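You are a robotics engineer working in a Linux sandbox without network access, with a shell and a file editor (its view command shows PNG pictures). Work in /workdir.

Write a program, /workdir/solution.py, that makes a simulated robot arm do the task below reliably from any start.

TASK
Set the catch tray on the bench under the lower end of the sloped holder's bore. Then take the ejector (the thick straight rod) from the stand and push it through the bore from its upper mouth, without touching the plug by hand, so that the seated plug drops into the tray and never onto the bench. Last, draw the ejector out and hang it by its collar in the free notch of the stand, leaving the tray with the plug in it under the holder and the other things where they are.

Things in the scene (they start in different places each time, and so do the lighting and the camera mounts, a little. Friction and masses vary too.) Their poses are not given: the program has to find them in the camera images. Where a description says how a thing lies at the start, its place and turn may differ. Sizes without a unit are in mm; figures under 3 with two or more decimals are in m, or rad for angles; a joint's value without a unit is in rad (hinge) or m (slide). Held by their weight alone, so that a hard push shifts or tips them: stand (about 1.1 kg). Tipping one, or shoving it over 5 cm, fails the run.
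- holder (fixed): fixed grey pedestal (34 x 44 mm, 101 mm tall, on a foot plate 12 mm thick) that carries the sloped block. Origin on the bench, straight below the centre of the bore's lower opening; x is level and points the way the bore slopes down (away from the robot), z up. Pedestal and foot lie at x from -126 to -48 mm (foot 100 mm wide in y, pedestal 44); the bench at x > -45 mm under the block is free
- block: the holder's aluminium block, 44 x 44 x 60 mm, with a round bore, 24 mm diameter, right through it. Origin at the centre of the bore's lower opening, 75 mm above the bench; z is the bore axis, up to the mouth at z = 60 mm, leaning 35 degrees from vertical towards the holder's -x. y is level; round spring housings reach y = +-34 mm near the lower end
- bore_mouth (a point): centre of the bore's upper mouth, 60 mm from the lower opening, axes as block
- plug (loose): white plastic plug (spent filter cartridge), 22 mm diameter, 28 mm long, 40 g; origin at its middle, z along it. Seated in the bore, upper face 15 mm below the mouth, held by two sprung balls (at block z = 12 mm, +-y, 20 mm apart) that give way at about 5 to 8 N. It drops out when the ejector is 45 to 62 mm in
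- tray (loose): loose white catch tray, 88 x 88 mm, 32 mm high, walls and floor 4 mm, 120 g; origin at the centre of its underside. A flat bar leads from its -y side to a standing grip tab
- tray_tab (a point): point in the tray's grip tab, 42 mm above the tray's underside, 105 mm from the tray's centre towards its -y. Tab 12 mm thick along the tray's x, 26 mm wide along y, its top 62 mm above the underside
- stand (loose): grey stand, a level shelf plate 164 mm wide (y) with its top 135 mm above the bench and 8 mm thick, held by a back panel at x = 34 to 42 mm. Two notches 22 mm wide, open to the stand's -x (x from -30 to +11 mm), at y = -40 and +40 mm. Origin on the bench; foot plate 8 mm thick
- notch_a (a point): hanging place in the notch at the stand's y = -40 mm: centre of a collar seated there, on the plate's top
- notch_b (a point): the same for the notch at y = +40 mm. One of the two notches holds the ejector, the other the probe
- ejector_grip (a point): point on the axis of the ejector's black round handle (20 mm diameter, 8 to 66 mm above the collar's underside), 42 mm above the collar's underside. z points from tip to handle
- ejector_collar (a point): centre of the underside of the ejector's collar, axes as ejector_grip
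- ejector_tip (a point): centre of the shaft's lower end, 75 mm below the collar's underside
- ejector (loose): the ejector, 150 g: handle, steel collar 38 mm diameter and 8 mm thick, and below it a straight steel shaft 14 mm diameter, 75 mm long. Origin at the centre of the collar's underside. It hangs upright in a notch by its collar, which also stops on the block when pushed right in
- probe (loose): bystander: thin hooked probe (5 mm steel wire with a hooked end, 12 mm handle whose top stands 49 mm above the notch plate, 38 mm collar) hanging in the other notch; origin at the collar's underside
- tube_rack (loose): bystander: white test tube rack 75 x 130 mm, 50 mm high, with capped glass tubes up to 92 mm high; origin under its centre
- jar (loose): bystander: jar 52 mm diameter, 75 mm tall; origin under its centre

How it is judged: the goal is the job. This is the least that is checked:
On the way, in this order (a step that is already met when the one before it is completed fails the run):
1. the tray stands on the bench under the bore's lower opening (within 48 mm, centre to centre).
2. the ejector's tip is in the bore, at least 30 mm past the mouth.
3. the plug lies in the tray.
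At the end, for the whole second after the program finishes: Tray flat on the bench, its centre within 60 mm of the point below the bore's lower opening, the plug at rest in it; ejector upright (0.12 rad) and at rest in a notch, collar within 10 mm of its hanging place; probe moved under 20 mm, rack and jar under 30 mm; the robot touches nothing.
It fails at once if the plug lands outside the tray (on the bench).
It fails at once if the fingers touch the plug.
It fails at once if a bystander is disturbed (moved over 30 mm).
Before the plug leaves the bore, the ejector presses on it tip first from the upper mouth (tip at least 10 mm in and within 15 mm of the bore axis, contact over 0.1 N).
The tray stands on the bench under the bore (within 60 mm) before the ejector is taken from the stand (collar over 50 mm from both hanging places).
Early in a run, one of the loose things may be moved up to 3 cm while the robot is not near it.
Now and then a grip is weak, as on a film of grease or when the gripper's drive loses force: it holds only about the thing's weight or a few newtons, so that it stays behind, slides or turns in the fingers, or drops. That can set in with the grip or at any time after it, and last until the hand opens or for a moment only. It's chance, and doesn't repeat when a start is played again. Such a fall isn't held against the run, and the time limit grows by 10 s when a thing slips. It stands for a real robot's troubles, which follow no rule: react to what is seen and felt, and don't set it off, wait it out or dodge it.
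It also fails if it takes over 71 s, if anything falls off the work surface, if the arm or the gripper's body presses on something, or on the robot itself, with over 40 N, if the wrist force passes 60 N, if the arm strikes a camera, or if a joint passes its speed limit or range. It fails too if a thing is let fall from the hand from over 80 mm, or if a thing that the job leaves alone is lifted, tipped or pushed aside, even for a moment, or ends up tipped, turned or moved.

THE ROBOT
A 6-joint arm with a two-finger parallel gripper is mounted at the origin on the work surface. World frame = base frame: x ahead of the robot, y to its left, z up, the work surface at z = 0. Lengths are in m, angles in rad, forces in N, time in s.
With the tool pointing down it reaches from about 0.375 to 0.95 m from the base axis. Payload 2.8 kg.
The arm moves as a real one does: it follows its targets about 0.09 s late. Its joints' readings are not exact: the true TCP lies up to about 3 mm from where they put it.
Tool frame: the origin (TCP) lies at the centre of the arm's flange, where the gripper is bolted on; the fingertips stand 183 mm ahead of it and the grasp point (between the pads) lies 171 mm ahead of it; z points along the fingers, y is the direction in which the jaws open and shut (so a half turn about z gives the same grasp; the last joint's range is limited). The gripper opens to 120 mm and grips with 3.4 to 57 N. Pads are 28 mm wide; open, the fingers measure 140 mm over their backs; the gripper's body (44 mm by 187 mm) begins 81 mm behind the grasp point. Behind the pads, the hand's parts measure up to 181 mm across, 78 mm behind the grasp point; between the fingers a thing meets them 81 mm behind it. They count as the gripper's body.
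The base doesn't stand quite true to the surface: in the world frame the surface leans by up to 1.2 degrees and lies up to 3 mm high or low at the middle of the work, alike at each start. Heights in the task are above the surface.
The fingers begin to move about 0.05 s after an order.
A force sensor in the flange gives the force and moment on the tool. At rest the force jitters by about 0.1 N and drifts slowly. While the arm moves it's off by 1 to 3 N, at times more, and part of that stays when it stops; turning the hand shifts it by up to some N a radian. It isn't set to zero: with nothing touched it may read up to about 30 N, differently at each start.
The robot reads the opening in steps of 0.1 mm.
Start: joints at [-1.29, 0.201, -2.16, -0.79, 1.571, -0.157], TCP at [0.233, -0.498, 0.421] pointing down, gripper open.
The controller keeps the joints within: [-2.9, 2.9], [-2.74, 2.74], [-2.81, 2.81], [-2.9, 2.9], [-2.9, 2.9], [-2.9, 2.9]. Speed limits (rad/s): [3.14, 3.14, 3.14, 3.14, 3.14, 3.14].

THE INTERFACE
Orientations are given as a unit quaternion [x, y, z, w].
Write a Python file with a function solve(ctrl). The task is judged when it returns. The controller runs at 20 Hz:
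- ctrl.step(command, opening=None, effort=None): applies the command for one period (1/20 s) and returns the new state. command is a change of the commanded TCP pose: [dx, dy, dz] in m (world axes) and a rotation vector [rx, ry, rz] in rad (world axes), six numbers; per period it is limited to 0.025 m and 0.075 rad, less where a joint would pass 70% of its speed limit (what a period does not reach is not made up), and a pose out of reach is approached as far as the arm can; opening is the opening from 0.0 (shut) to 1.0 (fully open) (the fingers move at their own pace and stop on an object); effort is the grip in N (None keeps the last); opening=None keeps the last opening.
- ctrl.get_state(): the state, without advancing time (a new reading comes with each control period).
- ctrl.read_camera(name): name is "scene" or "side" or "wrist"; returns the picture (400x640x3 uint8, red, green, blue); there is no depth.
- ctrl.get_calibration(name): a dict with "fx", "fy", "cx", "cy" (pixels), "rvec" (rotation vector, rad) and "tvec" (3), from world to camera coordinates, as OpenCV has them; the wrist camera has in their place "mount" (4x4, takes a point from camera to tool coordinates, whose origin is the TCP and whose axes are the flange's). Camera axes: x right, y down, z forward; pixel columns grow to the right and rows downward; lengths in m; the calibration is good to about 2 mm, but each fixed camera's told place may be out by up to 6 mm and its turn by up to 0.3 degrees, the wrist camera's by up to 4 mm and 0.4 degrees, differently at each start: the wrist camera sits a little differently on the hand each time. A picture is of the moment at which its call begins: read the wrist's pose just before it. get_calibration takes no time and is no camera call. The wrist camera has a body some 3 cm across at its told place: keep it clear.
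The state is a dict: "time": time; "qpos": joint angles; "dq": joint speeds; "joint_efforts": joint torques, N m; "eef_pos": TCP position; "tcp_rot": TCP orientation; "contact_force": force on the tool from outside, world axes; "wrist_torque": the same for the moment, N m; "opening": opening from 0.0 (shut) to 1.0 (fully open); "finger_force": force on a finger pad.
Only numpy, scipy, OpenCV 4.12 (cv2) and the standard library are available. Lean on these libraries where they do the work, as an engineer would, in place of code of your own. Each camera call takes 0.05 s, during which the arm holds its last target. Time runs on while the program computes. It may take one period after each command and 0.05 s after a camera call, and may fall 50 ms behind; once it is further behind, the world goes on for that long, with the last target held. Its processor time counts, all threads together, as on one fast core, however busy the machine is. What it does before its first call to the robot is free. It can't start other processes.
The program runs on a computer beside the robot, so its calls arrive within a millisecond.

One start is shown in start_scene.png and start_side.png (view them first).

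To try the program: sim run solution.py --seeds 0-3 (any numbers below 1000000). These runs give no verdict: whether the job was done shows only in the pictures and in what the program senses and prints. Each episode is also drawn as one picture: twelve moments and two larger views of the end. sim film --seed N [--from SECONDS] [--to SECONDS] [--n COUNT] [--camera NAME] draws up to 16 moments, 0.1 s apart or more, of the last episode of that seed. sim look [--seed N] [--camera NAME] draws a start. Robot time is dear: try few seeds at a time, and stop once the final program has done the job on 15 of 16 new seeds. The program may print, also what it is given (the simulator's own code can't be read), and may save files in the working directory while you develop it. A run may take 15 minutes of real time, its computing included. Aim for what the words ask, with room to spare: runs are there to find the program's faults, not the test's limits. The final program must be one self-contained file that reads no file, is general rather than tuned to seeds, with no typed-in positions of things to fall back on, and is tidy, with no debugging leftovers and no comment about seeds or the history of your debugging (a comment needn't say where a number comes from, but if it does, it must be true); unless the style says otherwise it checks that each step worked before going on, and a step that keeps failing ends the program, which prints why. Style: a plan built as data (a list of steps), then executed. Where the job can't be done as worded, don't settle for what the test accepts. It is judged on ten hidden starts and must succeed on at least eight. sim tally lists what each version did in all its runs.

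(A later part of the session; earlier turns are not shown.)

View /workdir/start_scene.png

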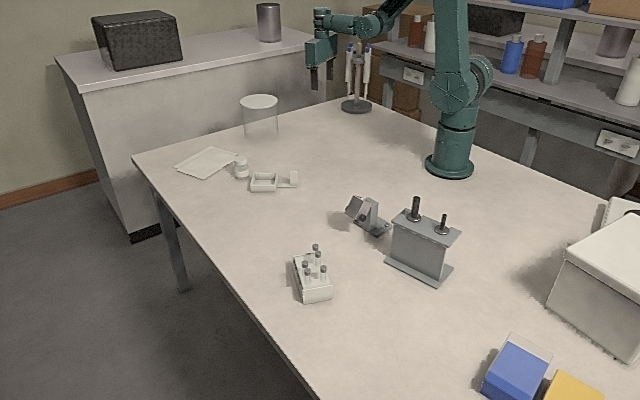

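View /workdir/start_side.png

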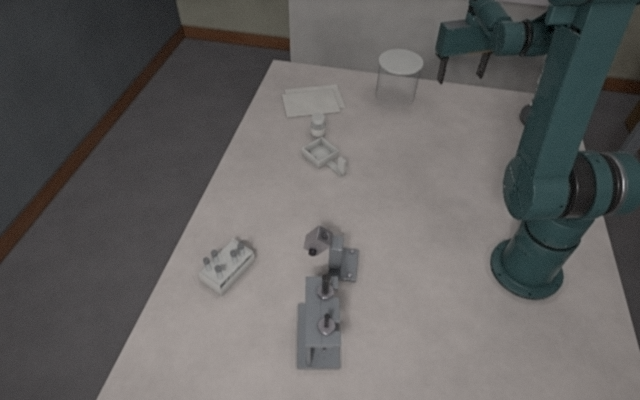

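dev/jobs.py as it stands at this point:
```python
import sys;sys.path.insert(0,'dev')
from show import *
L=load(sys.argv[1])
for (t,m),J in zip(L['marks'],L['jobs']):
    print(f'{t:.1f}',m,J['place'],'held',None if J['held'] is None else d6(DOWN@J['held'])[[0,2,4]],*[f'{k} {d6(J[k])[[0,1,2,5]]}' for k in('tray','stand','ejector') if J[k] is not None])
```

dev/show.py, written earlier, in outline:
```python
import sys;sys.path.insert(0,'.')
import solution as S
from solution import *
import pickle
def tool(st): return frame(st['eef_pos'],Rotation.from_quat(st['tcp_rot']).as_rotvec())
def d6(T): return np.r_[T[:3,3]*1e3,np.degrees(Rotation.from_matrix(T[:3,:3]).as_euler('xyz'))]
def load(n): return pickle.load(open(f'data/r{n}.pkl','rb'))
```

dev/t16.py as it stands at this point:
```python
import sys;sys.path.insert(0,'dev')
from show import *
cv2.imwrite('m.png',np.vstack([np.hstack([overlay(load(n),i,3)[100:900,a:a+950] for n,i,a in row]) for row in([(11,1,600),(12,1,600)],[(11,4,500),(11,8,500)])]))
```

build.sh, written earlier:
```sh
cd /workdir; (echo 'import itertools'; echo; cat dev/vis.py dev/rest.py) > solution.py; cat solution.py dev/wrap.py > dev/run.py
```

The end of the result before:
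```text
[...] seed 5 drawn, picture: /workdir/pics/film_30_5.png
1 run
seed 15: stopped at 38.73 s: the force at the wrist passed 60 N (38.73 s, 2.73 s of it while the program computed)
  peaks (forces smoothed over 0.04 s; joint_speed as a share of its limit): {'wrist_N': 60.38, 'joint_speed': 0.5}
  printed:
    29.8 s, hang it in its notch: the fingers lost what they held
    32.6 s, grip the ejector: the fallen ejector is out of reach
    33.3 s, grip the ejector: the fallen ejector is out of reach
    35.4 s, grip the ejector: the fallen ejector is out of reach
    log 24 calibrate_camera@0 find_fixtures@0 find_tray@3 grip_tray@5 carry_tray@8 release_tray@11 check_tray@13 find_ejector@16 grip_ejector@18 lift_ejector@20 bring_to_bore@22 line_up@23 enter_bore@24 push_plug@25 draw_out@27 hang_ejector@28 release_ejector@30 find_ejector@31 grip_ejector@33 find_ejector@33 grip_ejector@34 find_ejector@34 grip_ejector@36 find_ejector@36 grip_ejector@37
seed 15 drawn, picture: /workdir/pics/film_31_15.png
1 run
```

```bash
cd /workdir; python3 dev/jobs.py 23 | tail -12 | cut -c1-30,100-; python3 dev/jobs.py 24 | tail -9| cut -c1-30,100-; python3 dev/show.py 24 | tail -12;  cat > dev/t16.py <<'E'
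import sys;sys.path.insert(0,'dev')
from show import *
A,B=load(23),load(24);ia=[i for i,v in enumerate(A['views']) if v[1]['time']>30][:2];ib=[i for i,v in enumerate(B['views']) if v[1]['time']>30]
print(ia,ib)
ims=[overlay(A,i,2)[:640,160:1120] for i in ia]+[overlay(B,i,2)[:640,160:1120] for i in (ib[0],ib[2],ib[-2],ib[-1])]
cv2.imwrite('m.png',np.vstack([np.hstack(ims[k:k+2]) for k in(0,2,4)]))
E
python3 dev/t16.py
```

View /workdir/m.png

View /workdir/pics/film_31_15.png

```text
31.0 find_ejector bench held Nector [581.4 281.9 131.7  17.2]
32.1 check_tray bench held Nontor [403.1  95.9  17.4  18. ]
34.0 grip_ejector bench held Nector [403.1  95.9  17.4  18. ]
34.0 find_ejector bench held Nector [403.1  95.9  17.4  18. ]
35.8 check_tray bench held Nontor [403.4  95.9  19.7  18. ]
37.8 grip_ejector bench held Nector [403.4  95.9  19.7  18. ]
37.8 find_ejector bench held Nector [403.4  95.9  19.7  18. ]
39.6 check_tray bench held Nontor [403.4  95.9  19.4  18. ]
41.6 grip_ejector bench held Nector [403.4  95.9  19.4  18. ]
41.6 find_ejector bench held Nector [403.4  95.9  19.4  18. ]
43.4 check_tray bench held Nontor [403.5  95.9  19.9  18. ]
45.4 grip_ejector bench held Nector [403.5  95.9  19.9  18. ]
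29.8 release_ejector air held   -1.8  25.8] ejector [490.3 165.3 133.2  25.8]
31.2 find_ejector bench held Nector [490.3 165.3 133.2  25.8]
32.9 grip_ejector bench held Nector [363.5  74.   15.5 -18.7]
32.9 find_ejector bench held Nector [363.5  74.   15.5 -18.7]
33.5 grip_ejector bench held Nector [356.   76.3  18.  -18.4]
33.5 find_ejector bench held Nector [356.   76.3  18.  -18.4]
35.7 grip_ejector bench held Nector [354.4  74.3  21.1 -18.1]
35.7 find_ejector bench held Nector [354.4  74.3  21.1 -18.1]
36.9 grip_ejector bench held Nector [ 673.6 -101.1   14.7   66.6]
10 27.3 draw_out EJECTOR_HEAD [650.8 -46.8 146.3  -0.5 -34.7 -15.6] 0.9 moved [-0. -0. -0.]
11 32.6 find_ejector EJECTOR [ 674.6 -100.3   14.5    2.8  -84.1 -108.6] 0.56 moved [ 2.1 -0.1 -4.5] inhand [  80.4 -188.  -496.4  -93.   -66.2  -14. ]
11 32.6 find_ejector EJECTOR [342.   85.8  23.7  -2.6 -70.1 -19. ] 0.61 moved [-0.5 -1.5  4.7] inhand [-217.3   -2.4 -347.1  -14.   -45.7   -9. ]
11 32.6 find_ejector EJECTOR [363.5  74.   15.5   1.8 -85.9 -18.7] 0.61 moved [-6.5  1.7 -3.5] inhand [-201.3  -14.2 -363.6  -14.4  -61.    -2.6]
12 33.3 find_ejector EJECTOR [356.   76.3  18.    1.3 -84.9 -18.4] 0.75 moved [ 1. -1. -1.] inhand [-206.6  -12.  -357.9  -14.3  -60.1   -3.1]
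12 33.3 find_ejector EJECTOR [342.2  85.6  22.9  -2.5 -68.4 -19.1] 0.63 moved [-0.3 -1.7  3.9] inhand [-217.    -2.7 -347.6  -13.6  -44.    -9.5]
12 33.3 find_ejector EJECTOR [363.4  74.1  16.3   1.5 -85.  -18.4] 0.62 moved [-6.6  1.8 -2.7] inhand [-200.6  -14.2 -362.6  -14.1  -60.2   -3.1]
13 34.0 find_ejector EJECTOR [340.8  88.1  20.5  -1.  -78.3 -18.1] 0.5 moved [-1.7  0.8  1.5] inhand [-221.3   -0.3 -350.   -13.9  -53.4   -6.1]
14 35.4 find_ejector EJECTOR [354.4  74.3  21.1  -1.  -79.3 -18.1] 0.91 moved [-0.6 -0.5  2.1] inhand [-207.   185.2 -355.8  -14.4  -54.6   -5.5]
14 35.4 find_ejector EJECTOR [342.7  79.7  19.6  -0.7 -78.4 -18.1] 0.71 moved [ 2.7 -2.6  0.6] inhand [-218.3  190.7 -352.2  -13.9  -53.8   -5.9]
15 36.7 find_ejector EJECTOR [363.2  74.2  14.6   1.6 -85.3 -18.5] 0.56 moved [-6.8  1.9 -4.4] inhand [-203.3  -13.3 -365.   -14.2  -60.3   -2.9]
15 36.7 find_ejector EJECTOR [ 673.6 -101.1   14.7 -176.9  -87.6   66.6] 0.61 moved [ 1.1 -0.9 -4.3] inhand [  78.2 -187.5 -497.3 -114.7  -63.7    5.1]
[10, 11] [11, 12, 13, 14, 15]
```

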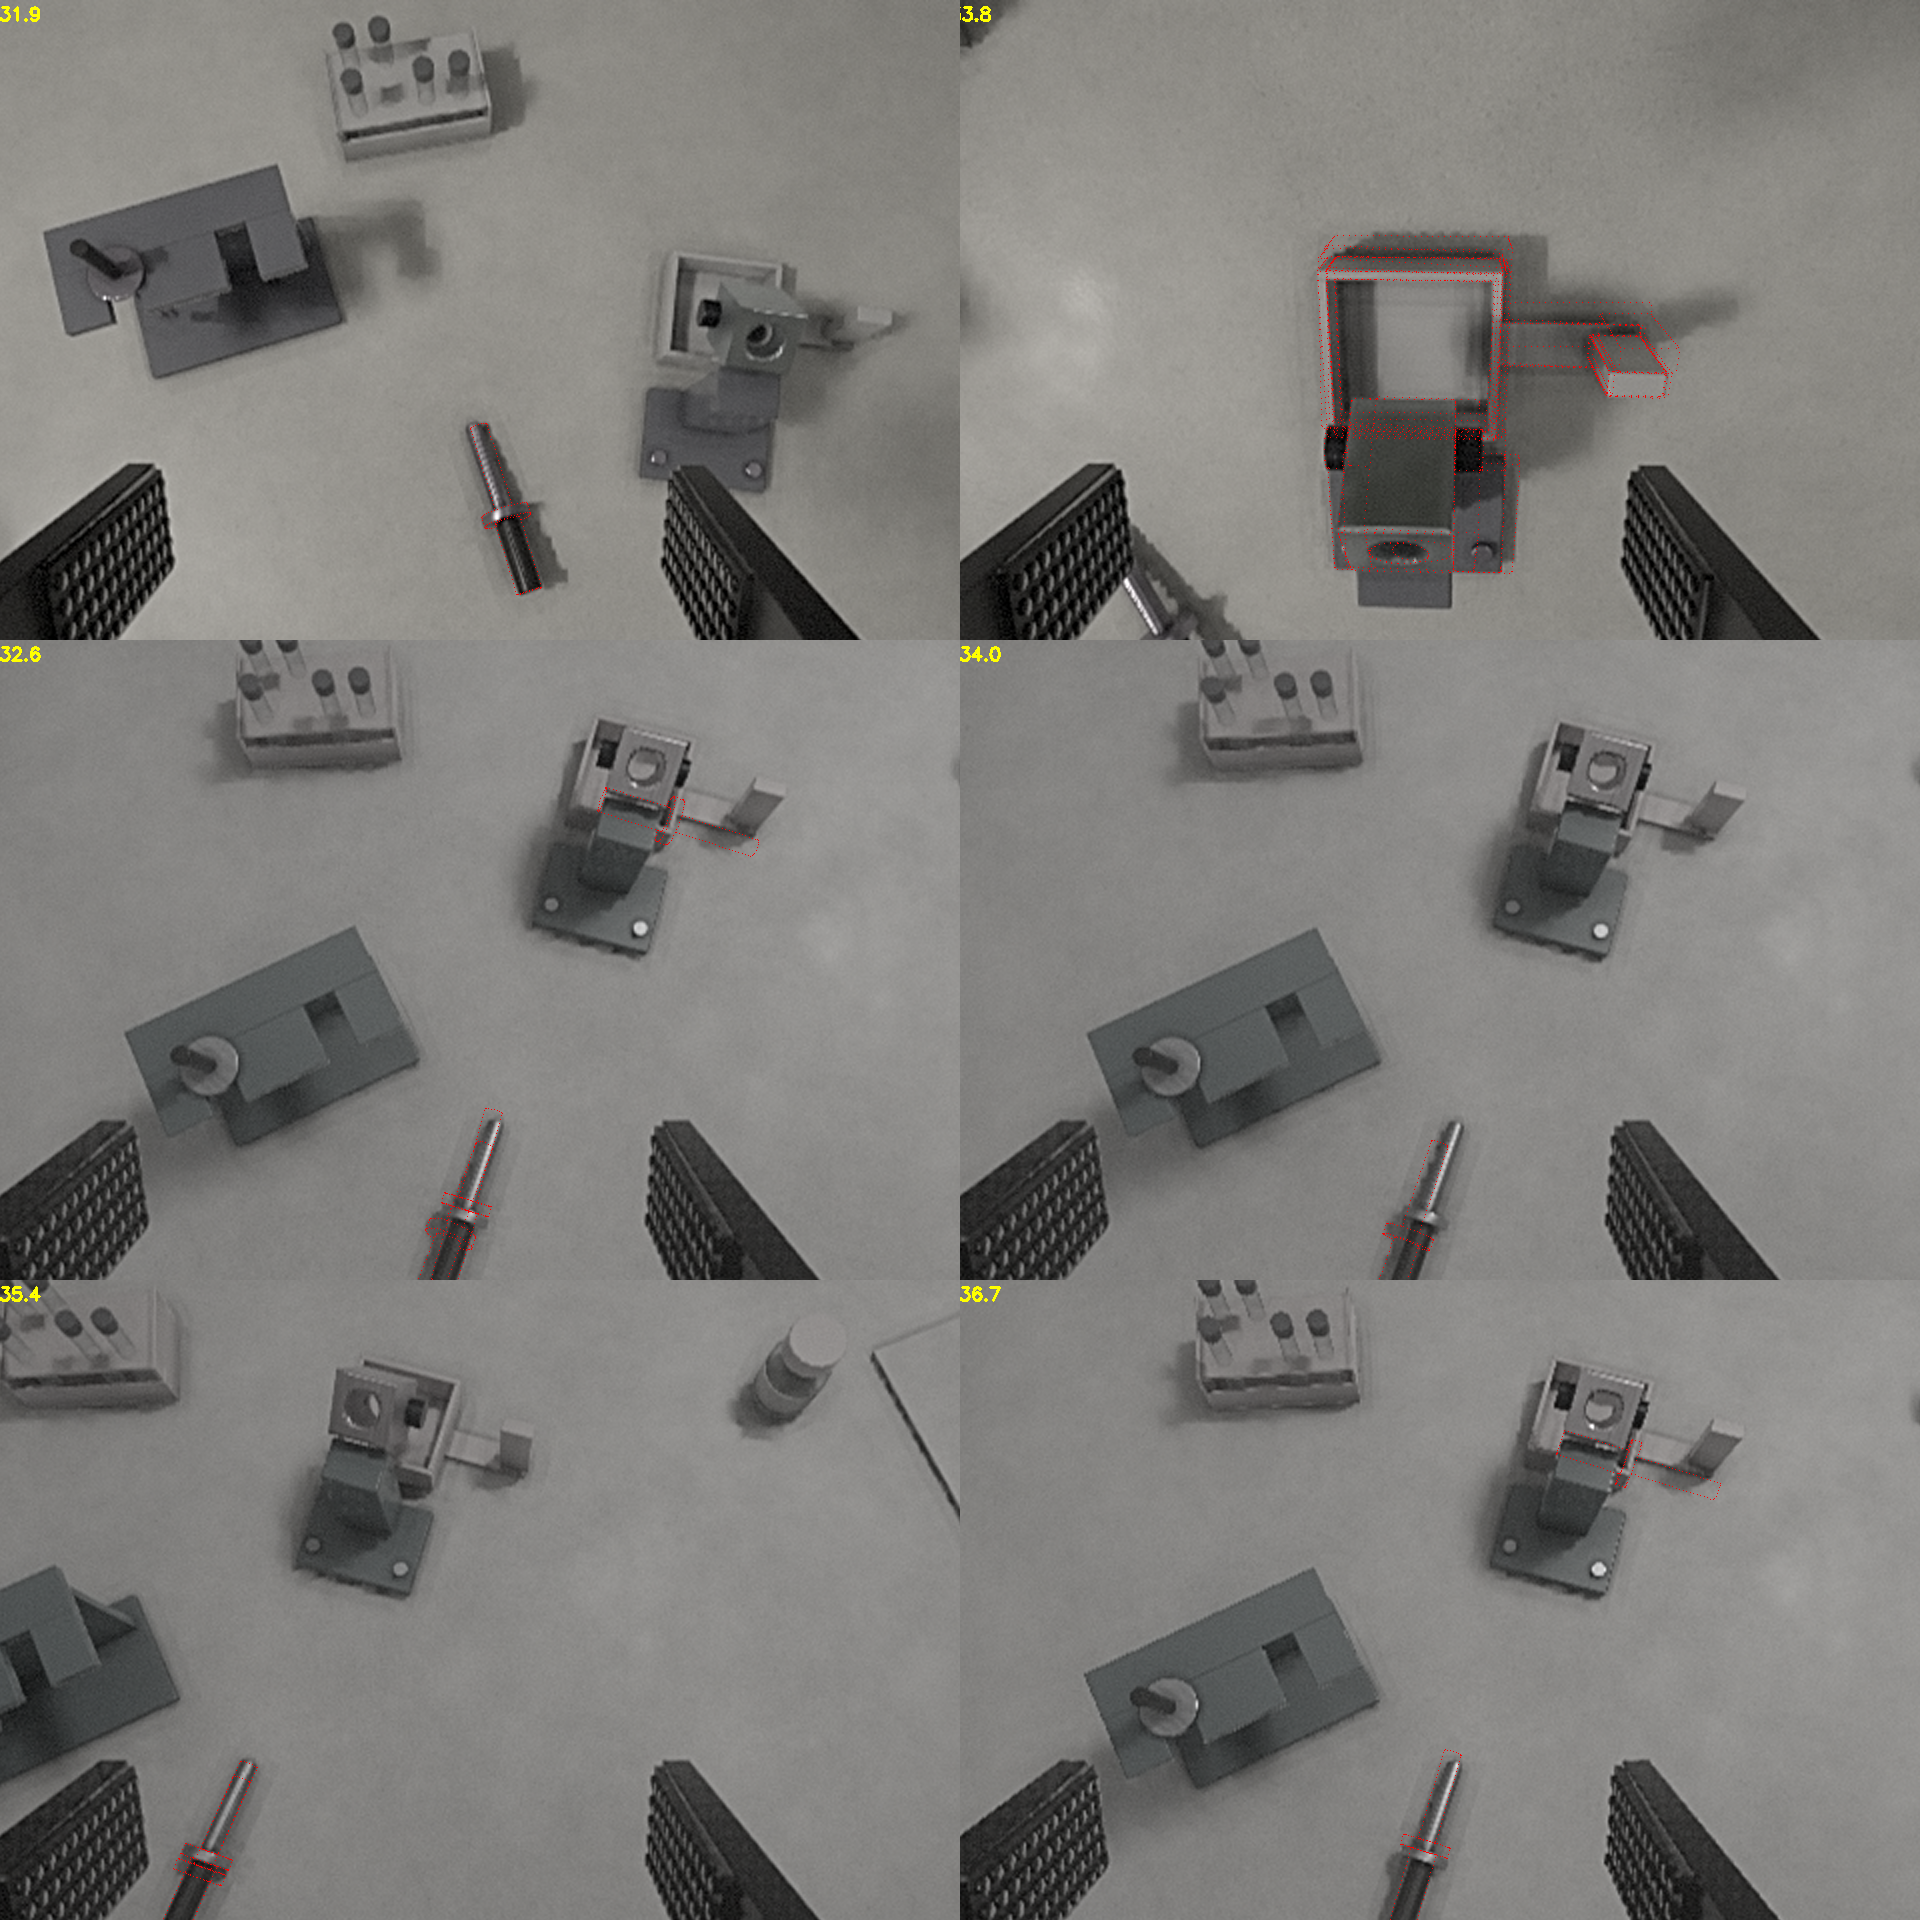

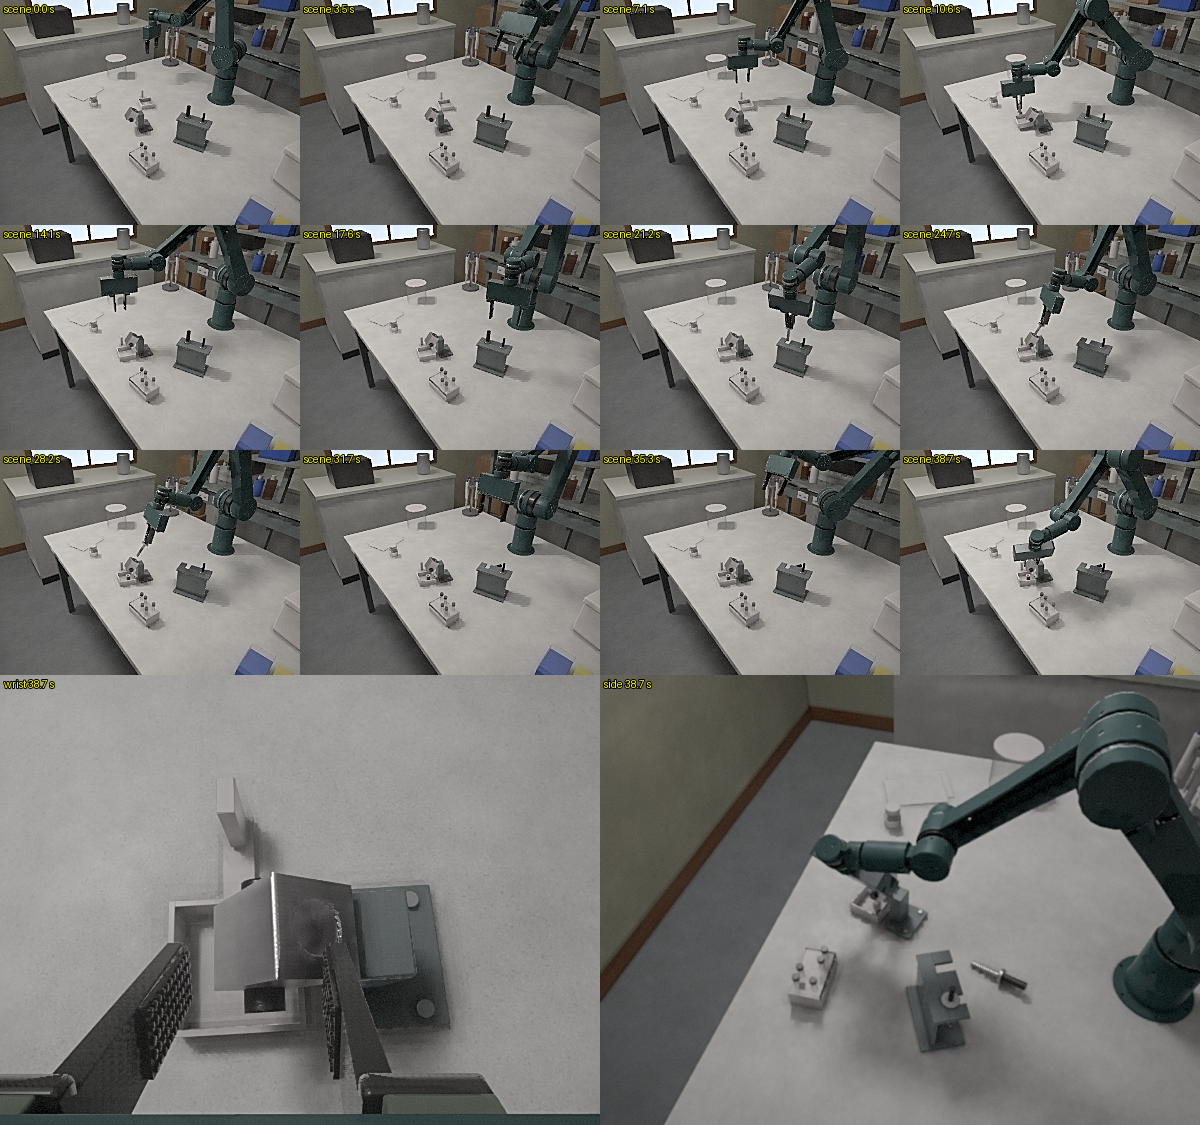

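```bash
cd /workdir && wc -l dev/*.py solution.py && cat dev/job.py
```

```bash
cd /workdir && cat dev/arm.py && cat dev/inj.sh dev/wrap.py dev/build.sh
```

```bash
cd /workdir && cat dev/vis.py; cat dev/t7.py dev/show.py
```

```text
   231 dev/arm.py
     6 dev/bp.py
    13 dev/fing.py
   555 dev/job.py
     5 dev/jobs.py
    22 dev/kin.py
     7 dev/p0.py
    30 dev/p1.py
   603 dev/p2.py
    17 dev/plot.py
   435 dev/rest.py
  1194 dev/run.py
  1194 dev/run_15.py
  1194 dev/run_5.py
    26 dev/show.py
    33 dev/t1.py
    13 dev/t10.py
    19 dev/t11.py
     8 dev/t12.py
    12 dev/t13.py
    18 dev/t14.py
    15 dev/t15.py
     6 dev/t16.py
     5 dev/t17.py
    12 dev/t18.py
    13 dev/t19.py
    10 dev/t2.py
    16 dev/t20.py
    19 dev/t21.py
    34 dev/t22.py
    16 dev/t23.py
    16 dev/t24.py
    11 dev/t3.py
    11 dev/t4.py
    21 dev/t5.py
    11 dev/t6.py
    22 dev/t7.py
    12 dev/t8.py
    17 dev/t9.py
   365 dev/vis.py
    43 dev/wrap.py
  1151 solution.py
  7461 total
# --------------------------------------------------------------------- job

GRIP_FORCE = 55.0
GRIP_LEAN = np.radians(20)      # of the hand against the ejector: shows the shaft to the camera, eases the elbow
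GRIP_HEIGHT = 0.030             # over the collar's underside: low, so that a sliding collar soon meets the fingers
SHAFT = 0.075
BEFORE_MOUTH = 0.018
PUSH_DEPTH = 0.070
PLUG_GONE_DEPTH = 0.064
HANDLE_CORE = grid(z=np.linspace(0.03, 0.064, 12))
LYING = shift(z=0.019) @ turn(EY, np.radians(-81))      # ejector resting on its collar and its tip, tip towards +x
LYING_EJECTOR = ejector_shape(LYING)
FINGERS_OUTLINE = Shape().rectangle((-75, -10), (-32, 32), 0).points[::3, :2]      # over a lying ejector

# How far a pose may be out before it is fitted: along its x, y, z (m) and about them (rad).
ON_BENCH = (0.004, 0.004, 0.002, 0.004, 0.004, 0.05)
SEEN_BEFORE = (0.002, 0.002, 0.001, 0.002, 0.002, 0.01)
HANGING = (0.003, 0.003, 0.0002, 0.003, 0.003, 1e-6)
IN_BORE = (0.003, 0.003, 0.002, 0.03, 0.03, 1e-6)
IN_HAND = (0.003, 0.0007, 0.003, 0.005, 0.04, 1e-6)
FALLEN = (0.005, 0.005, 0.005, 0.1, 0.1, 1e-6)


def best(fits):
    return max(fits, key=lambda fit: fit[1])


def on_rim(view, tray):
    """Edges alone may place the tray one wall thickness off: shift it onto its rim, which is brighter than the
    walls on both sides of it."""
    near = np.arange(-7, 8) * MM
    offsets, level = grid(near, near), frame(tray[:3, 3], EZ * yaw_of(tray))
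    rim = Shape().rectangle((-42, 42), (-42, 42), 32)
    outward = np.cross(rim.tangents, EZ)
    pixels = [view.project(level, (offsets[:, None] + rim.points + k * outward).reshape(-1, 3)).reshape(len(offsets), -1, 2)
              for k in (-0.004, 0, 0.004)]
    inside, top, outside = (sample(view.grey, p) for p in pixels)
    ridge = np.clip(top - inside, -0.15, 0.15) + np.clip(top - outside, -0.1, 0.1)
    offset = offsets[(ridge * view.is_free(pixels[1])).mean(1).argmax()]
    return view.fit(TRAY, level @ frame(offset), ON_BENCH, (1.2, 1.2))[0]


def grasp_at(lean):
    """The grasp frame in the ejector's frame."""
    return shift(z=GRIP_HEIGHT) @ turn(EY, lean) @ DOWN


def between_pads(ejector):
    """The pose, in the grasp frame, that an ejector takes once the pads have centred it."""
    axis = ejector[:3, 2]
    return shift(ejector[0, 3], 0, ejector[2, 3]) @ turn(EY, np.arctan2(-axis[0], -axis[2])) @ DOWN


class Job:
    """What is known about the scene, and the steps of the plan."""

    def __init__(self, ctrl):
        self.ctrl, self.arm = ctrl, Arm(ctrl)
        self.calibration = ctrl.get_calibration("wrist")
        self.mount = inv(GRASP) @ np.array(self.calibration["mount"])       # camera in the grasp frame
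        self.attempt = 0                # how often the present step has failed before
        self.bench = 0.0                # height of the work surface
        self.holder = self.stand = self.rack = self.tray = self.tray_goal = self.ejector = None     # poses
        self.jars = []                  # places where the jar may be
        self.carry = None               # grasp frames along the tray's way
        self.notch = None               # the ejector's notch, in the stand's frame
        self.held = None                # the ejector in the grasp frame
        self.place = "notch"            # of the ejector: "notch", "bore", "bench" or "air"
        self.plug_out = False
        self.empty_tray = None          # picture of the tray's inside before the plug falls

    # Seeing

    def look(self):
        self.arm.state = self.ctrl.get_state()
        hand = self.arm.pose
        view = View(self.ctrl.read_camera("wrist"), self.calibration, hand @ self.mount)
        return view.without(hand_shape(self.arm.gap), hand @ inv(GRASP))

    def look_from(self, base, eye, at):
        """Take a picture from eye towards a point, both in the frame base, from a little aside on a retry."""
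        eye = apply(base, np.add(eye, (0, 0.05 * (0, -1, 1)[self.attempt % 3], 0)))
        z = unit(apply(base, at) - eye)
        x = unit(np.cross(z, base[:3, 0]))
        camera = frame(eye)
        camera[:3, :3] = np.c_[x, np.cross(z, x), z]
        self.arm.travel(camera @ inv(self.mount), MAX_GAP)
        return self.look()

    def survey(self, y):
        """Look down on a stretch of the workspace; returns the view and the middle of what it covers."""
        return self.look_from(shift(y=y), (0.40, 0, 0.6), (0.49, 0, 0)), shift(0.61, y)

    def level(self, pose):
        return frame((pose[0, 3], pose[1, 3], self.bench), EZ * yaw_of(pose))

    def find(self, view, name, shape, around, reach, yaws, cell=0.0025, least=0.4):
        """Search the bench for a thing within reach (m) of a pose, at the given turns (degrees) from it."""
        def fitted(pose, height=0.0):
            ray = pose[:3, 3] - view.camera[:3, 3]
            pose, quality = view.fit(shape, frame(ray * height / ray[2]) @ pose, ON_BENCH)
            return pose, quality * np.sqrt(view.coverage(shape, pose))

        places = view.search(shape, self.level(around), reach, np.radians(yaws), cell, 14 if reach > 0.1 else 5)
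        fits = [(*fitted(pose), pose, score) for pose, score in places if score > 0.7 * places[0][1]]
        pose, quality, start, _ = max(fits, key=lambda fit: fit[1] ** 2 * fit[3])
        pose, quality = best([(pose, quality), fitted(start, -0.003), fitted(start, 0.003)])
        if quality < least:
            raise StepFailed(f"the {name} is not to be seen")
        return on_rim(view, pose) if shape is TRAY else pose

    def find_again(self, view, name, shape, pose, reach=0.045):
        return self.find(view, name, shape, pose, reach, np.arange(-20, 21, 2), 0.0015)

    def obstacles(self):
        """Footprints (pose, x, y, radius; mm) of what stands on the bench, and of what reaches up to the gripper."""
        low = [(self.holder, (-126, -48), (-50, 50), 0), (self.stand, (-35, 63), (-82, 82), 0),
               (self.rack, (-38, 38), (-65, 65), 0)] + [(jar, (0, 0), (0, 0), 36) for jar in self.jars]
        tall = [(self.holder, (-65, 0), (-22, 22), 0), (self.stand, (-30, 45), (-82, 82), 0)]
        return low, tall

    def grip(self, what, width):
        self.arm.set_gap(0, GRIP_FORCE)
        if abs(self.arm.gap - width) > 3.5:
            raise StepFailed(f"the {what} is not between the fingers")

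    def check_grip(self):
        if self.arm.state["finger_force"] < GRIP_FORCE / 2:
            raise StepFailed("the grip has lost its force")

    # Steps: the scene

    def calibrate_camera(self):
        """Correct the camera's told mount so that the fingers appear where they are."""
        if self.attempt:
            self.survey(0.0)
        grey = cv2.GaussianBlur(self.ctrl.read_camera("wrist").mean(2).astype(np.float32), (0, 0), 0.7)
        grey = cv2.morphologyEx(grey, cv2.MORPH_OPEN, np.ones((5, 5))) / np.median(grey[:240])      # no pad texture
        view = View(np.dstack([255 * np.clip(grey, 0.3, 0.55)] * 3), self.calibration, np.eye(4))
        hand = hand_shape(self.arm.gap)
        fingers = Shape(hand.contrast)
        to_camera = inv(GRASP @ self.mount)
        fingers.points, fingers.tangents = apply(to_camera, hand.points), hand.tangents @ to_camera[:3, :3].T
        error, quality = view.fit(fingers, np.eye(4), [0.003] * 6, (12, 8, 6, 4, 3, 2, 1.5, 1.5))
        if quality < 0.75:
            raise StepFailed("the fingers are not to be seen")
        self.mount = self.mount @ inv(error)

    def find_fixtures(self):
        view, middle = self.survey(0.13)
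        self.stand = self.find(view, "stand", STAND, middle, 0.28, np.arange(-72, 73, 4))
        view = view.without(STAND, self.stand, 2)
        self.holder = self.find(view, "holder", HOLDER, middle, 0.3, np.arange(-60, 61, 4), least=0.63)
        view = view.without(HOLDER, self.holder)
        self.rack = self.find(view, "rack", RACK, middle, 0.28, np.arange(0, 180, 6), least=0)

    # Steps: the tray

    def release_tray(self):
        """Lower the tray until the bench is felt, let go, and rise off the tab."""
        self.arm.gripping = False
        height = self.arm.target[2, 3] - min(self.carry, key=lambda hand: distance(hand, self.arm.target))[2, 3]
        rest = raised(self.arm.target, -height)
        if 6 < self.arm.gap < 20 and height > 0.002:
            self.arm.try_move((raised(rest, min(height, 0.006)), SLOW), (raised(rest, -0.003), TOUCH), limit=3.5, ramp=2)
        self.arm.set_gap(44)
        self.arm.move((raised(rest, 0.05), CARRY), ramp=3)

    def find_tray(self):
        view, middle = self.survey(-0.27 if self.tray is None else np.clip(self.arm.pose[1, 3], -0.3, -0.1))
        view = view.without(HOLDER, self.holder).without(STAND, self.stand).without(RACK, self.rack)
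        self.tray = self.find(view, "tray", TRAY, middle, 0.28, np.arange(0, 360, 6))
        if not self.jars:
            jars = view.without(TRAY, self.tray).search(JAR, middle, 0.28, [0], 0.002, 2)
            self.jars = [pose for pose, score in jars if score > 0.85 * jars[0][1]]

    def plan_carry(self):
        """Choose the grip on the tab; returns the grasp frames that take the tray along the bench to its place."""
        low, tall = self.obstacles()
        goals = [self.holder @ shift(x) for x in (0.018, 0.012, 0.006)]     # the plug flies a little forward
        self.tray_goal = max(goals, key=lambda goal: min(clearance(planar(goal), TRAY_OUTLINE, low), 0.012))
        heights = np.linspace(self.tray[2, 3], self.holder[2, 3], 3)[[0, 1, 2, 2]]
        ways = tray_ways(self.tray, self.tray_goal, low, tall)
        for choice, leans in ((ways[:8], (0,)), (ways, (0, 0.25, -0.25))):
            for way in choice:
                stops = np.c_[way, heights]
                stops = np.vstack([*np.linspace(stops[:-1], stops[1:], 4, endpoint=False, axis=1), stops[-1]])
                trays = np.array([frame((x, y, z), EZ * yaw) for x, y, yaw, z in stops])
                for lean, side in itertools.product(leans, (1, -1)):
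                    hands = trays @ TAB @ turn(EZ, side * np.pi / 2) @ turn(EY, lean) @ DOWN
                    tools = np.vstack([[raised(hands[0], 0.11), raised(hands[0], 0.19)], hands]) @ inv(GRASP)
                    if reachable(tools, 0.08) and np.abs(np.diff(joints_for(tools)[:, 5])).max() < np.pi:
                        return hands
        raise StepFailed("there is no way to carry the tray to the holder")

    def grip_tray(self):
        self.carry = self.plan_carry()
        for _ in range(3):
            self.arm.travel(frame(0.015 * self.tray[:3, 1] + 0.11 * EZ) @ self.carry[0], 80)
            expected = self.tray
            self.tray = self.find_again(self.look().without(HOLDER, self.holder), "tray", TRAY, expected)
            self.carry = self.plan_carry()
            if distance(expected @ TAB, self.tray @ TAB) < 0.012 and angle_between(self.arm.target, self.carry[0]) < 0.3:
                break
        else:
            raise StepFailed("the tray is never where it was expected")
        self.arm.move((raised(self.carry[0], 0.05), CARRY), (self.carry[0], NEAR), limit=7, gap=44)
        self.grip("tray's tab", 12)

    def carry_tray(self):
        """Carry it just clear of the bench, so that a slip does no harm."""
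        self.arm.move((raised(self.carry[0], TRAY_LIFT), NEAR), ramp=3)
        self.check_grip()
        self.arm.move(*[(raised(hand, TRAY_LIFT), CARRY if i < 8 else NEAR) for i, hand in enumerate(self.carry[1:])],
                      limit=8)

    def see_tray_in_place(self):
        """Check the tray's place under the bore; returns a picture of its inside, 1 mm to the pixel."""
        view = self.look_from(self.level(self.holder), (0.14, -0.02, 0.37), (0, -0.01, 0.05))
        self.holder = self.find_again(view, "holder", HOLDER, self.holder, 0.012)
        self.tray = self.find_again(view.without(HOLDER, self.holder), "tray", TRAY, self.tray_goal)
        if distance(self.level(self.tray), self.level(self.tray_goal)) > (0.03 if self.plug_out else 0.013):
            raise StepFailed("the tray is not under the bore")
        inside = np.arange(-36, 37) * MM
        pixels = view.project(self.tray, grid(inside, inside, [0.012]))
        return sample(view.grey, pixels.reshape(len(inside), -1, 2))

    def check_tray(self):
        self.empty_tray = self.see_tray_in_place()
        self.bench = self.holder[2, 3]

    # Steps: the ejector

    def tip_at(self, pose):
        """The grasp frame that brings the held ejector's tip to a pose."""
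        return pose @ shift(z=SHAFT) @ inv(self.held)

    def in_bore(self, depth):
        return self.tip_at(self.holder @ MOUTH @ shift(z=-depth))

    def in_notch(self, lift, x=-0.003):
        return self.tip_at(self.level(self.stand) @ shift(x, z=self.stand[2, 3] - self.bench + lift - SHAFT) @ self.notch)

    def see_held(self, view, shaft_seen=True):
        """Measure how the ejector sits between the pads; returns how far its tip has moved there."""
        if self.arm.gap < 15:
            raise StepFailed("the fingers lost the ejector")
        hand, before = self.arm.pose, self.held
        line = view.project(hand, grid(x=np.arange(6, -62, -0.25) * MM))
        line = line[view.is_free(line) | (line[:, 1] < 340)]
        red, green, _ = sample(cv2.blur(view.picture, (7, 1)), line[None])[0].T.astype(float)
        black = (green < 0.45 * np.median(view.picture[::4, ::4, 1])) & (green - red < 12)
        end_row = line[np.cumsum(black - 0.5).argmax(), 1]

        def handle_ends_there(pose, offsets=grid()):
            """The black stretch ends somewhere on the handle's top face, which may shine."""
            rim = view.project(pose, (offsets[:, None] + HANDLE_TOP.points).reshape(-1, 3))[:, 1]
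            rim = np.minimum(rim.reshape(len(offsets), -1), line[-1, 1])
            return 0.25 * np.exp(-((np.clip(end_row, rim.min(1), rim.max(1)) - end_row) / 6) ** 2)

        if shaft_seen:
            shape, doubt = EJECTOR, IN_HAND
            leans = [hand @ inv(grasp_at(lean)) for lean in np.radians(np.arange(-30, 76, 3))]
        else:
            shape, doubt, leans = EJECTOR_HEAD, IN_HAND[:4] + (0.005, 1e-6), [hand @ before]
< truncated lines 309-310 >
...bt, (2, 1.5, 1.5, 1.5))
                for pose in [hand @ before] + view.match(shape, leans, slides, 3, handle_ends_there)]
        pose, quality = best([(pose, quality + handle_ends_there(pose)[0] + 0.1 * (i == 0))
                              for i, (pose, quality) in enumerate(fits)])
        if quality < 0.45:
            raise StepFailed("the ejector is not to be seen in the hand")
        self.held = between_pads(inv(hand) @ pose)
        return distance(before @ shift(z=-SHAFT), self.held @ shift(z=-SHAFT))

    def check_no_slide(self):
        if self.see_held(self.look(), shaft_seen=False) > 0.006:
            raise StepFailed("the ejector slides in the fingers")
        self.check_grip()

    def ejector_in_notch(self):
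        view = self.look_from(self.level(self.stand), (0.07, 0, 0.42), (-0.02, 0, 0.135))
        self.stand = self.find_again(view, "stand", STAND, self.stand)
        fits = []
        for notch in NOTCHES if self.notch is None else [self.notch]:
            places = grid(np.arange(-24, 8) * MM, np.arange(-6, 7) * MM)
            pose, = view.match(EJECTOR_HEAD, [self.stand @ notch], places, 1)
            pose, _ = view.fit(EJECTOR_HEAD, pose, HANGING)
            fits.append((pose, self.handle_evidence(view, pose), notch))
        pose, evidence, notch = best(fits)
        if evidence < 0.5:
            return None
        self.notch = notch
        return pose

    def handle_evidence(self, view, pose):
        """How well (0 to 1) the picture shows the ejector's thick black handle at a pose."""
        points, _ = HANDLE_TOP.outline((inv(pose) @ view.camera)[:3, 3])
        inner, outer = (sample(view.grey, view.project(pose, points * (k, k, 1))[None]) for k in (0.8, 1.25))
        return np.mean((outer - inner > 0.15) & (inner < np.median(view.grey) - 0.3))

    def ejector_in_bore(self):
        view = self.look_from(self.level(self.holder), (0.02, 0, 0.42), (-0.06, 0, 0.14))
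        leans = [self.holder @ MOUTH @ turn(EY, -sag) for sag in np.radians(np.arange(-6, 31, 3))]
        places = grid(np.arange(-6, 7, 1.5) * MM, np.arange(-6, 7, 1.5) * MM, np.arange(0, 62, 2) * MM)
        pose, quality = best([view.fit(EJECTOR_HEAD, pose, IN_BORE) for pose in view.match(EJECTOR_HEAD, leans, places, 3)])
        return pose if quality > 0.45 and self.handle_evidence(view, pose) > 0.5 else None

    def ejector_on_bench(self):
        for y in (self.stand[1, 3] + self.holder[1, 3]) / 2 + np.array([0, -0.2, 0.15]):
            view, middle = self.survey(y)
            places = view.search(LYING_EJECTOR, middle @ shift(-0.05), 0.3, np.radians(np.arange(0, 360, 6)), 0.0025, 8)
            fits = [view.fit(EJECTOR, pose @ LYING, FALLEN) for pose, _ in places
                    if view.darkness(pose @ LYING, HANDLE_CORE) > 0.6]
            if fits and best(fits)[1] > 0.55:
                return best(fits)[0]
        return None

    def find_ejector(self):
        """Look for it where it was last known to be; if it has been handled, also where it may have fallen."""
        finders = {"notch": self.ejector_in_notch, "bore": self.ejector_in_bore, "bench": self.ejector_on_bench}
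        order = sorted(("bench", "notch", "bore"), key=lambda place: place != self.place)
        for place in order if self.notch is not None else ["notch"]:
            self.ejector = finders[place]()
            if self.ejector is not None:
                self.place = place
                return
        raise StepFailed("the ejector is not to be seen")

    def grasp_for_ejector(self):
        if self.place != "bench":
            return self.ejector @ grasp_at(GRIP_LEAN)
        tipward = -self.ejector[:3, 2]
        grip = apply(self.ejector, (0, 0, GRIP_HEIGHT + 0.004))
        grip[2] = max(grip[2], self.bench + 0.022)
        low, tall = self.obstacles()
        hands = []
        for skew, lean in itertools.product((0, 0.2, -0.2, 0.4, -0.4), (0.55, 0.3)):
            base = frame(grip, EZ * (np.arctan2(tipward[1], tipward[0]) + skew))
            hand = base @ turn(EY, -lean) @ DOWN
            body = apply(hand, grid((-BEFORE_MOUTH, 0.022), np.linspace(-0.094, 0.094, 12), (-0.08, -0.12)))[:, :2]
            room = min(clearance(planar(base @ shift(0.033)), FINGERS_OUTLINE, low), clearance(np.zeros(3), body, tall))
            if reachable(np.array([hand, raised(hand, 0.22), hand @ shift(z=-0.065)]) @ inv(GRASP)):
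                hands.append((hand, min(room, 0.008) - 0.01 * abs(skew)))
        if not hands:
            raise StepFailed("the fallen ejector is out of reach")
        return best(hands)[0]

    def grip_ejector(self):
        doubt = {"notch": HANGING, "bore": IN_BORE, "bench": FALLEN}[self.place]
        shape = EJECTOR if self.place == "bench" else EJECTOR_HEAD
        self.arm.travel(self.grasp_for_ejector() @ shift(z=-0.065), 56)
        view = self.look()
        near = np.arange(-6, 7, 1.5) * MM
        starts = [self.ejector] + view.match(shape, [self.ejector], grid(near, near, near if shape is EJECTOR else (0,)), 1)
        self.ejector, quality = best([view.fit(shape, pose, doubt) for pose in starts])
        if quality < 0.35:
            raise StepFailed("the ejector is no longer where it was seen")
        hand = self.grasp_for_ejector()
        self.arm.move((hand @ shift(z=-0.05), NEAR), (hand, NEAR), limit=7, ramp=4, gap=46)
        self.grip("ejector's handle", 20)
        self.held = between_pads(inv(self.arm.pose) @ self.ejector)

    def lift_ejector(self):
        """Lift it clear, with a check of the grip while it can't yet fall."""
        start = self.arm.target
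        self.arm.move((raised(start, 0.025), NEAR), limit=7, ramp=4)
        if self.place == "notch":
            self.check_no_slide()
            self.place = "air"
            self.arm.move((raised(start, SHAFT + 0.017), NEAR), limit=7, ramp=4)
        else:
            self.see_held(self.look())
            self.check_grip()
            self.place = "air"
            self.arm.move((raised(start, 0.26 - start[2, 3]), CARRY), limit=7)
            self.arm.move((raised(self.way_to_bore()[1], 0.07), CARRY))

    def way_to_bore(self):
        """Grasp frames from before the notch, past the front of the stand, to before the bore's mouth."""
        side = np.sign((inv(self.stand) @ self.holder)[1, 3])
        before = self.in_notch(SHAFT + 0.017, -0.055)
        past = frame(self.stand[:3, 1] * (side * 0.07 - self.notch[1, 3])) @ before
        return [before, past, self.in_bore(-0.04)]

    def bring_to_bore(self):
        self.arm.move(*[(pose, CARRY) for pose in self.way_to_bore()], (self.in_bore(-BEFORE_MOUTH), NEAR), limit=7)

    def line_up(self):
        """Measure the ejector and the bore in one picture, until the ejector is seen to sit still in the fingers."""
        before = self.held
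        for _ in range(3):
            view = self.look()
            moved = self.see_held(view)
            if angle_between(before, self.held) > 0.25:
                raise StepFailed("the ejector has turned in the fingers")
            view = view.without(EJECTOR, self.arm.pose @ self.held)
            self.holder, _ = view.fit(HOLDER, self.holder, SEEN_BEFORE)
            if moved < 0.004:
                return
            self.arm.move((self.in_bore(-BEFORE_MOUTH), NEAR), limit=7)
        raise StepFailed("the ejector keeps moving in the fingers")

    def enter_bore(self):
        legs = (self.in_bore(-0.005), SLOW), (self.in_bore(0.006), ENTER), (self.in_bore(0.011), SLOW)
        if not self.arm.try_move(*legs, limit=5, ramp=4):
            self.arm.move((self.in_bore(-BEFORE_MOUTH), SLOW), limit=40)
            raise StepFailed("the ejector's tip missed the bore")
        self.place = "bore"

    def depth(self):
        return SHAFT - (inv(self.holder @ MOUTH) @ self.arm.pose @ self.held)[2, 3]

    def push_plug(self):
        for _ in range(3):
            self.arm.try_move((self.in_bore(PUSH_DEPTH), SLOW), limit=18, ramp=3)
            self.see_held(self.look(), shaft_seen=False)
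            if self.depth() > PLUG_GONE_DEPTH:
                self.plug_out = True
                return
        raise StepFailed("the ejector won't go right in")

    def draw_out(self):
        """Draw it out, with a check of the grip while it can't yet fall."""
        self.arm.move((self.in_bore(0.06), SLOW), (self.in_bore(0.048), NEAR), limit=12, ramp=4)
        self.check_no_slide()
        self.place = "air"
        self.arm.move((self.in_bore(-0.025), NEAR), limit=12, ramp=3)

    def hang_ejector(self):
        """Take it to the stand, line it up by sight, and lower its tip into the notch."""
        way = self.way_to_bore()[::-1]
        nearest = np.argmin([distance(pose, self.arm.target) for pose in way])
        self.arm.move(*[(pose, CARRY) for pose in way[max(nearest, 1):]], limit=7)
        for _ in range(3):
            view = self.look()
            moved = self.see_held(view)
            self.stand, _ = view.without(EJECTOR, self.arm.pose @ self.held).fit(STAND, self.stand, SEEN_BEFORE)
            if moved < 0.005:
                break
            self.arm.move((self.way_to_bore()[0], NEAR), limit=7)
        x = -0.008 - 0.004 * self.attempt               # the notch has room towards its open side
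        self.arm.move((self.in_notch(SHAFT + 0.015, x), NEAR), limit=5, ramp=5)
        legs = [(self.in_notch(SHAFT + height, x), speed) for height, speed in ((0.005, SLOW), (-0.005, ENTER), (-0.012, SLOW))]
        if not self.arm.try_move(*legs, limit=4, ramp=3):
            self.arm.move((raised(self.arm.target, 0.025), NEAR), limit=40)
            raise StepFailed("the ejector's tip missed the notch")
        self.place = "notch"

    def seat_ejector(self):
        """Lower it until it is felt to rest on its collar, or on the bench if it has hardly left that."""
        def seat(lift):
            if self.place == "bench":
                return raised(self.ejector @ inv(self.held), lift)
            return self.in_notch(lift) if self.place == "notch" else self.in_bore(SHAFT - lift)

        speed = NEAR if self.place == "notch" else SLOW
        if distance(seat(0), self.arm.pose) < 0.003 or self.arm.try_move((seat(0.004), speed), limit=12, ramp=4):
            self.arm.try_move((seat(-0.005), TOUCH), limit=3, ramp=2)
        elif self.place != "bench":
            self.see_held(self.look(), shaft_seen=False)
            if distance(seat(0), self.arm.pose) > 0.03:
                self.arm.move((seat(SHAFT + 0.025), NEAR), limit=40)
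                self.place = "air"
                raise StepFailed("the ejector stuck before its collar came to rest")

    def release_ejector(self):
        self.arm.gripping = False
        if self.held is not None and self.arm.gap > 15:
            self.seat_ejector()
        elif self.place == "air":               # dropped: note where it is likeliest to be
            near = [place for place, hand in (("notch", self.in_notch(SHAFT)), ("bore", self.in_bore(0)))
                    if distance(hand, self.arm.pose) < 0.03]
            self.place = (near + ["bench"])[0]
        self.held = None
        self.arm.set_gap(52)
        self.arm.move((self.arm.target @ shift(z=-0.065), CARRY), ramp=4)

    def check_ejector(self):
        pose = self.ejector_in_notch()
        if pose is None or distance(pose, self.stand @ self.notch) > 0.006:
            raise StepFailed("the ejector does not hang in its place")

    def check_plug(self):
        change = self.see_tray_in_place() - self.empty_tray
        change = cv2.GaussianBlur(np.abs(change - np.median(change)), (0, 0), 1.5)
        if np.count_nonzero(change > 0.07) < 100:
            raise StepFailed("the plug is not to be seen in the tray")


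# -------------------------------------------------------------------- plan

class Step(NamedTuple):
    name: str
    action: Callable                    # checks its own outcome and raises StepFailed
    retry_from: str = ""                # the step to go back to when it fails, if not itself
    needed: Callable = lambda job: True


def bound_for_bore(job):
    return job.place == "air" and not job.plug_out


TRAY_AGAIN, EJECTOR_AGAIN = "let go of the tray", "put the ejector back"
MAX_FAILURES = 4                        # of one step

PLAN = [
    Step("calibrate the wrist camera", Job.calibrate_camera),
    Step("find the holder and the stand", Job.find_fixtures),
    Step(TRAY_AGAIN, Job.release_tray, needed=lambda job: job.arm.gap < 50),
    Step("find the tray", Job.find_tray),
    Step("grip the tray", Job.grip_tray, TRAY_AGAIN),
    Step("carry the tray under the bore", Job.carry_tray, TRAY_AGAIN),
    Step("set the tray down", Job.release_tray, TRAY_AGAIN),
    Step("check the tray's place", Job.check_tray, TRAY_AGAIN),

    Step(EJECTOR_AGAIN, Job.hang_ejector, needed=lambda job: job.place == "air" and 15 < job.arm.gap < 30),
    Step("let go of the ejector", Job.release_ejector, EJECTOR_AGAIN, needed=lambda job: job.arm.gap < 50),
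    Step("find the ejector", Job.find_ejector),
    Step("check that its fall has not moved the tray", Job.check_tray, TRAY_AGAIN,
         needed=lambda job: job.place == "bench" and not job.plug_out),
    Step("grip the ejector", Job.grip_ejector, EJECTOR_AGAIN),
    Step("lift the ejector", Job.lift_ejector, EJECTOR_AGAIN,
         needed=lambda job: job.place == "bench" or job.place == "notch" and not job.plug_out),
    Step("bring it to the bore", Job.bring_to_bore, EJECTOR_AGAIN, needed=bound_for_bore),
    Step("line it up with the bore", Job.line_up, EJECTOR_AGAIN, needed=bound_for_bore),
    Step("enter the bore", Job.enter_bore, "line it up with the bore", needed=bound_for_bore),
    Step("push the plug out", Job.push_plug, EJECTOR_AGAIN, needed=lambda job: not job.plug_out),
    Step("draw the ejector out", Job.draw_out, EJECTOR_AGAIN, needed=lambda job: job.place == "bore"),
    Step("hang it in its notch", Job.hang_ejector, EJECTOR_AGAIN, needed=lambda job: job.place == "air"),
    Step("leave it hanging", Job.release_ejector, EJECTOR_AGAIN),
    Step("check that it hangs", Job.check_ejector, EJECTOR_AGAIN),
    Step("check that the plug is in the tray", Job.check_plug),
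]


def solve(ctrl):
    job, failures = Job(ctrl), Counter()
    names = [step.name for step in PLAN]
    index = 0
    while index < len(PLAN):
        step = PLAN[index]
        job.attempt = failures[step.name]
        try:
            if step.needed(job):
                step.action(job)
            index += 1
        except StepFailed as failure:
            failures[step.name] += 1
            print(f"{job.arm.state['time']:.1f} s, {step.name}: {failure}")
            if failures[step.name] >= MAX_FAILURES:
                print(f"Giving up: '{step.name}' failed {MAX_FAILURES} times.")
                return
            index = names.index(step.retry_from or step.name)
    print("Done: the plug is in the tray and the ejector hangs in its notch.")
```

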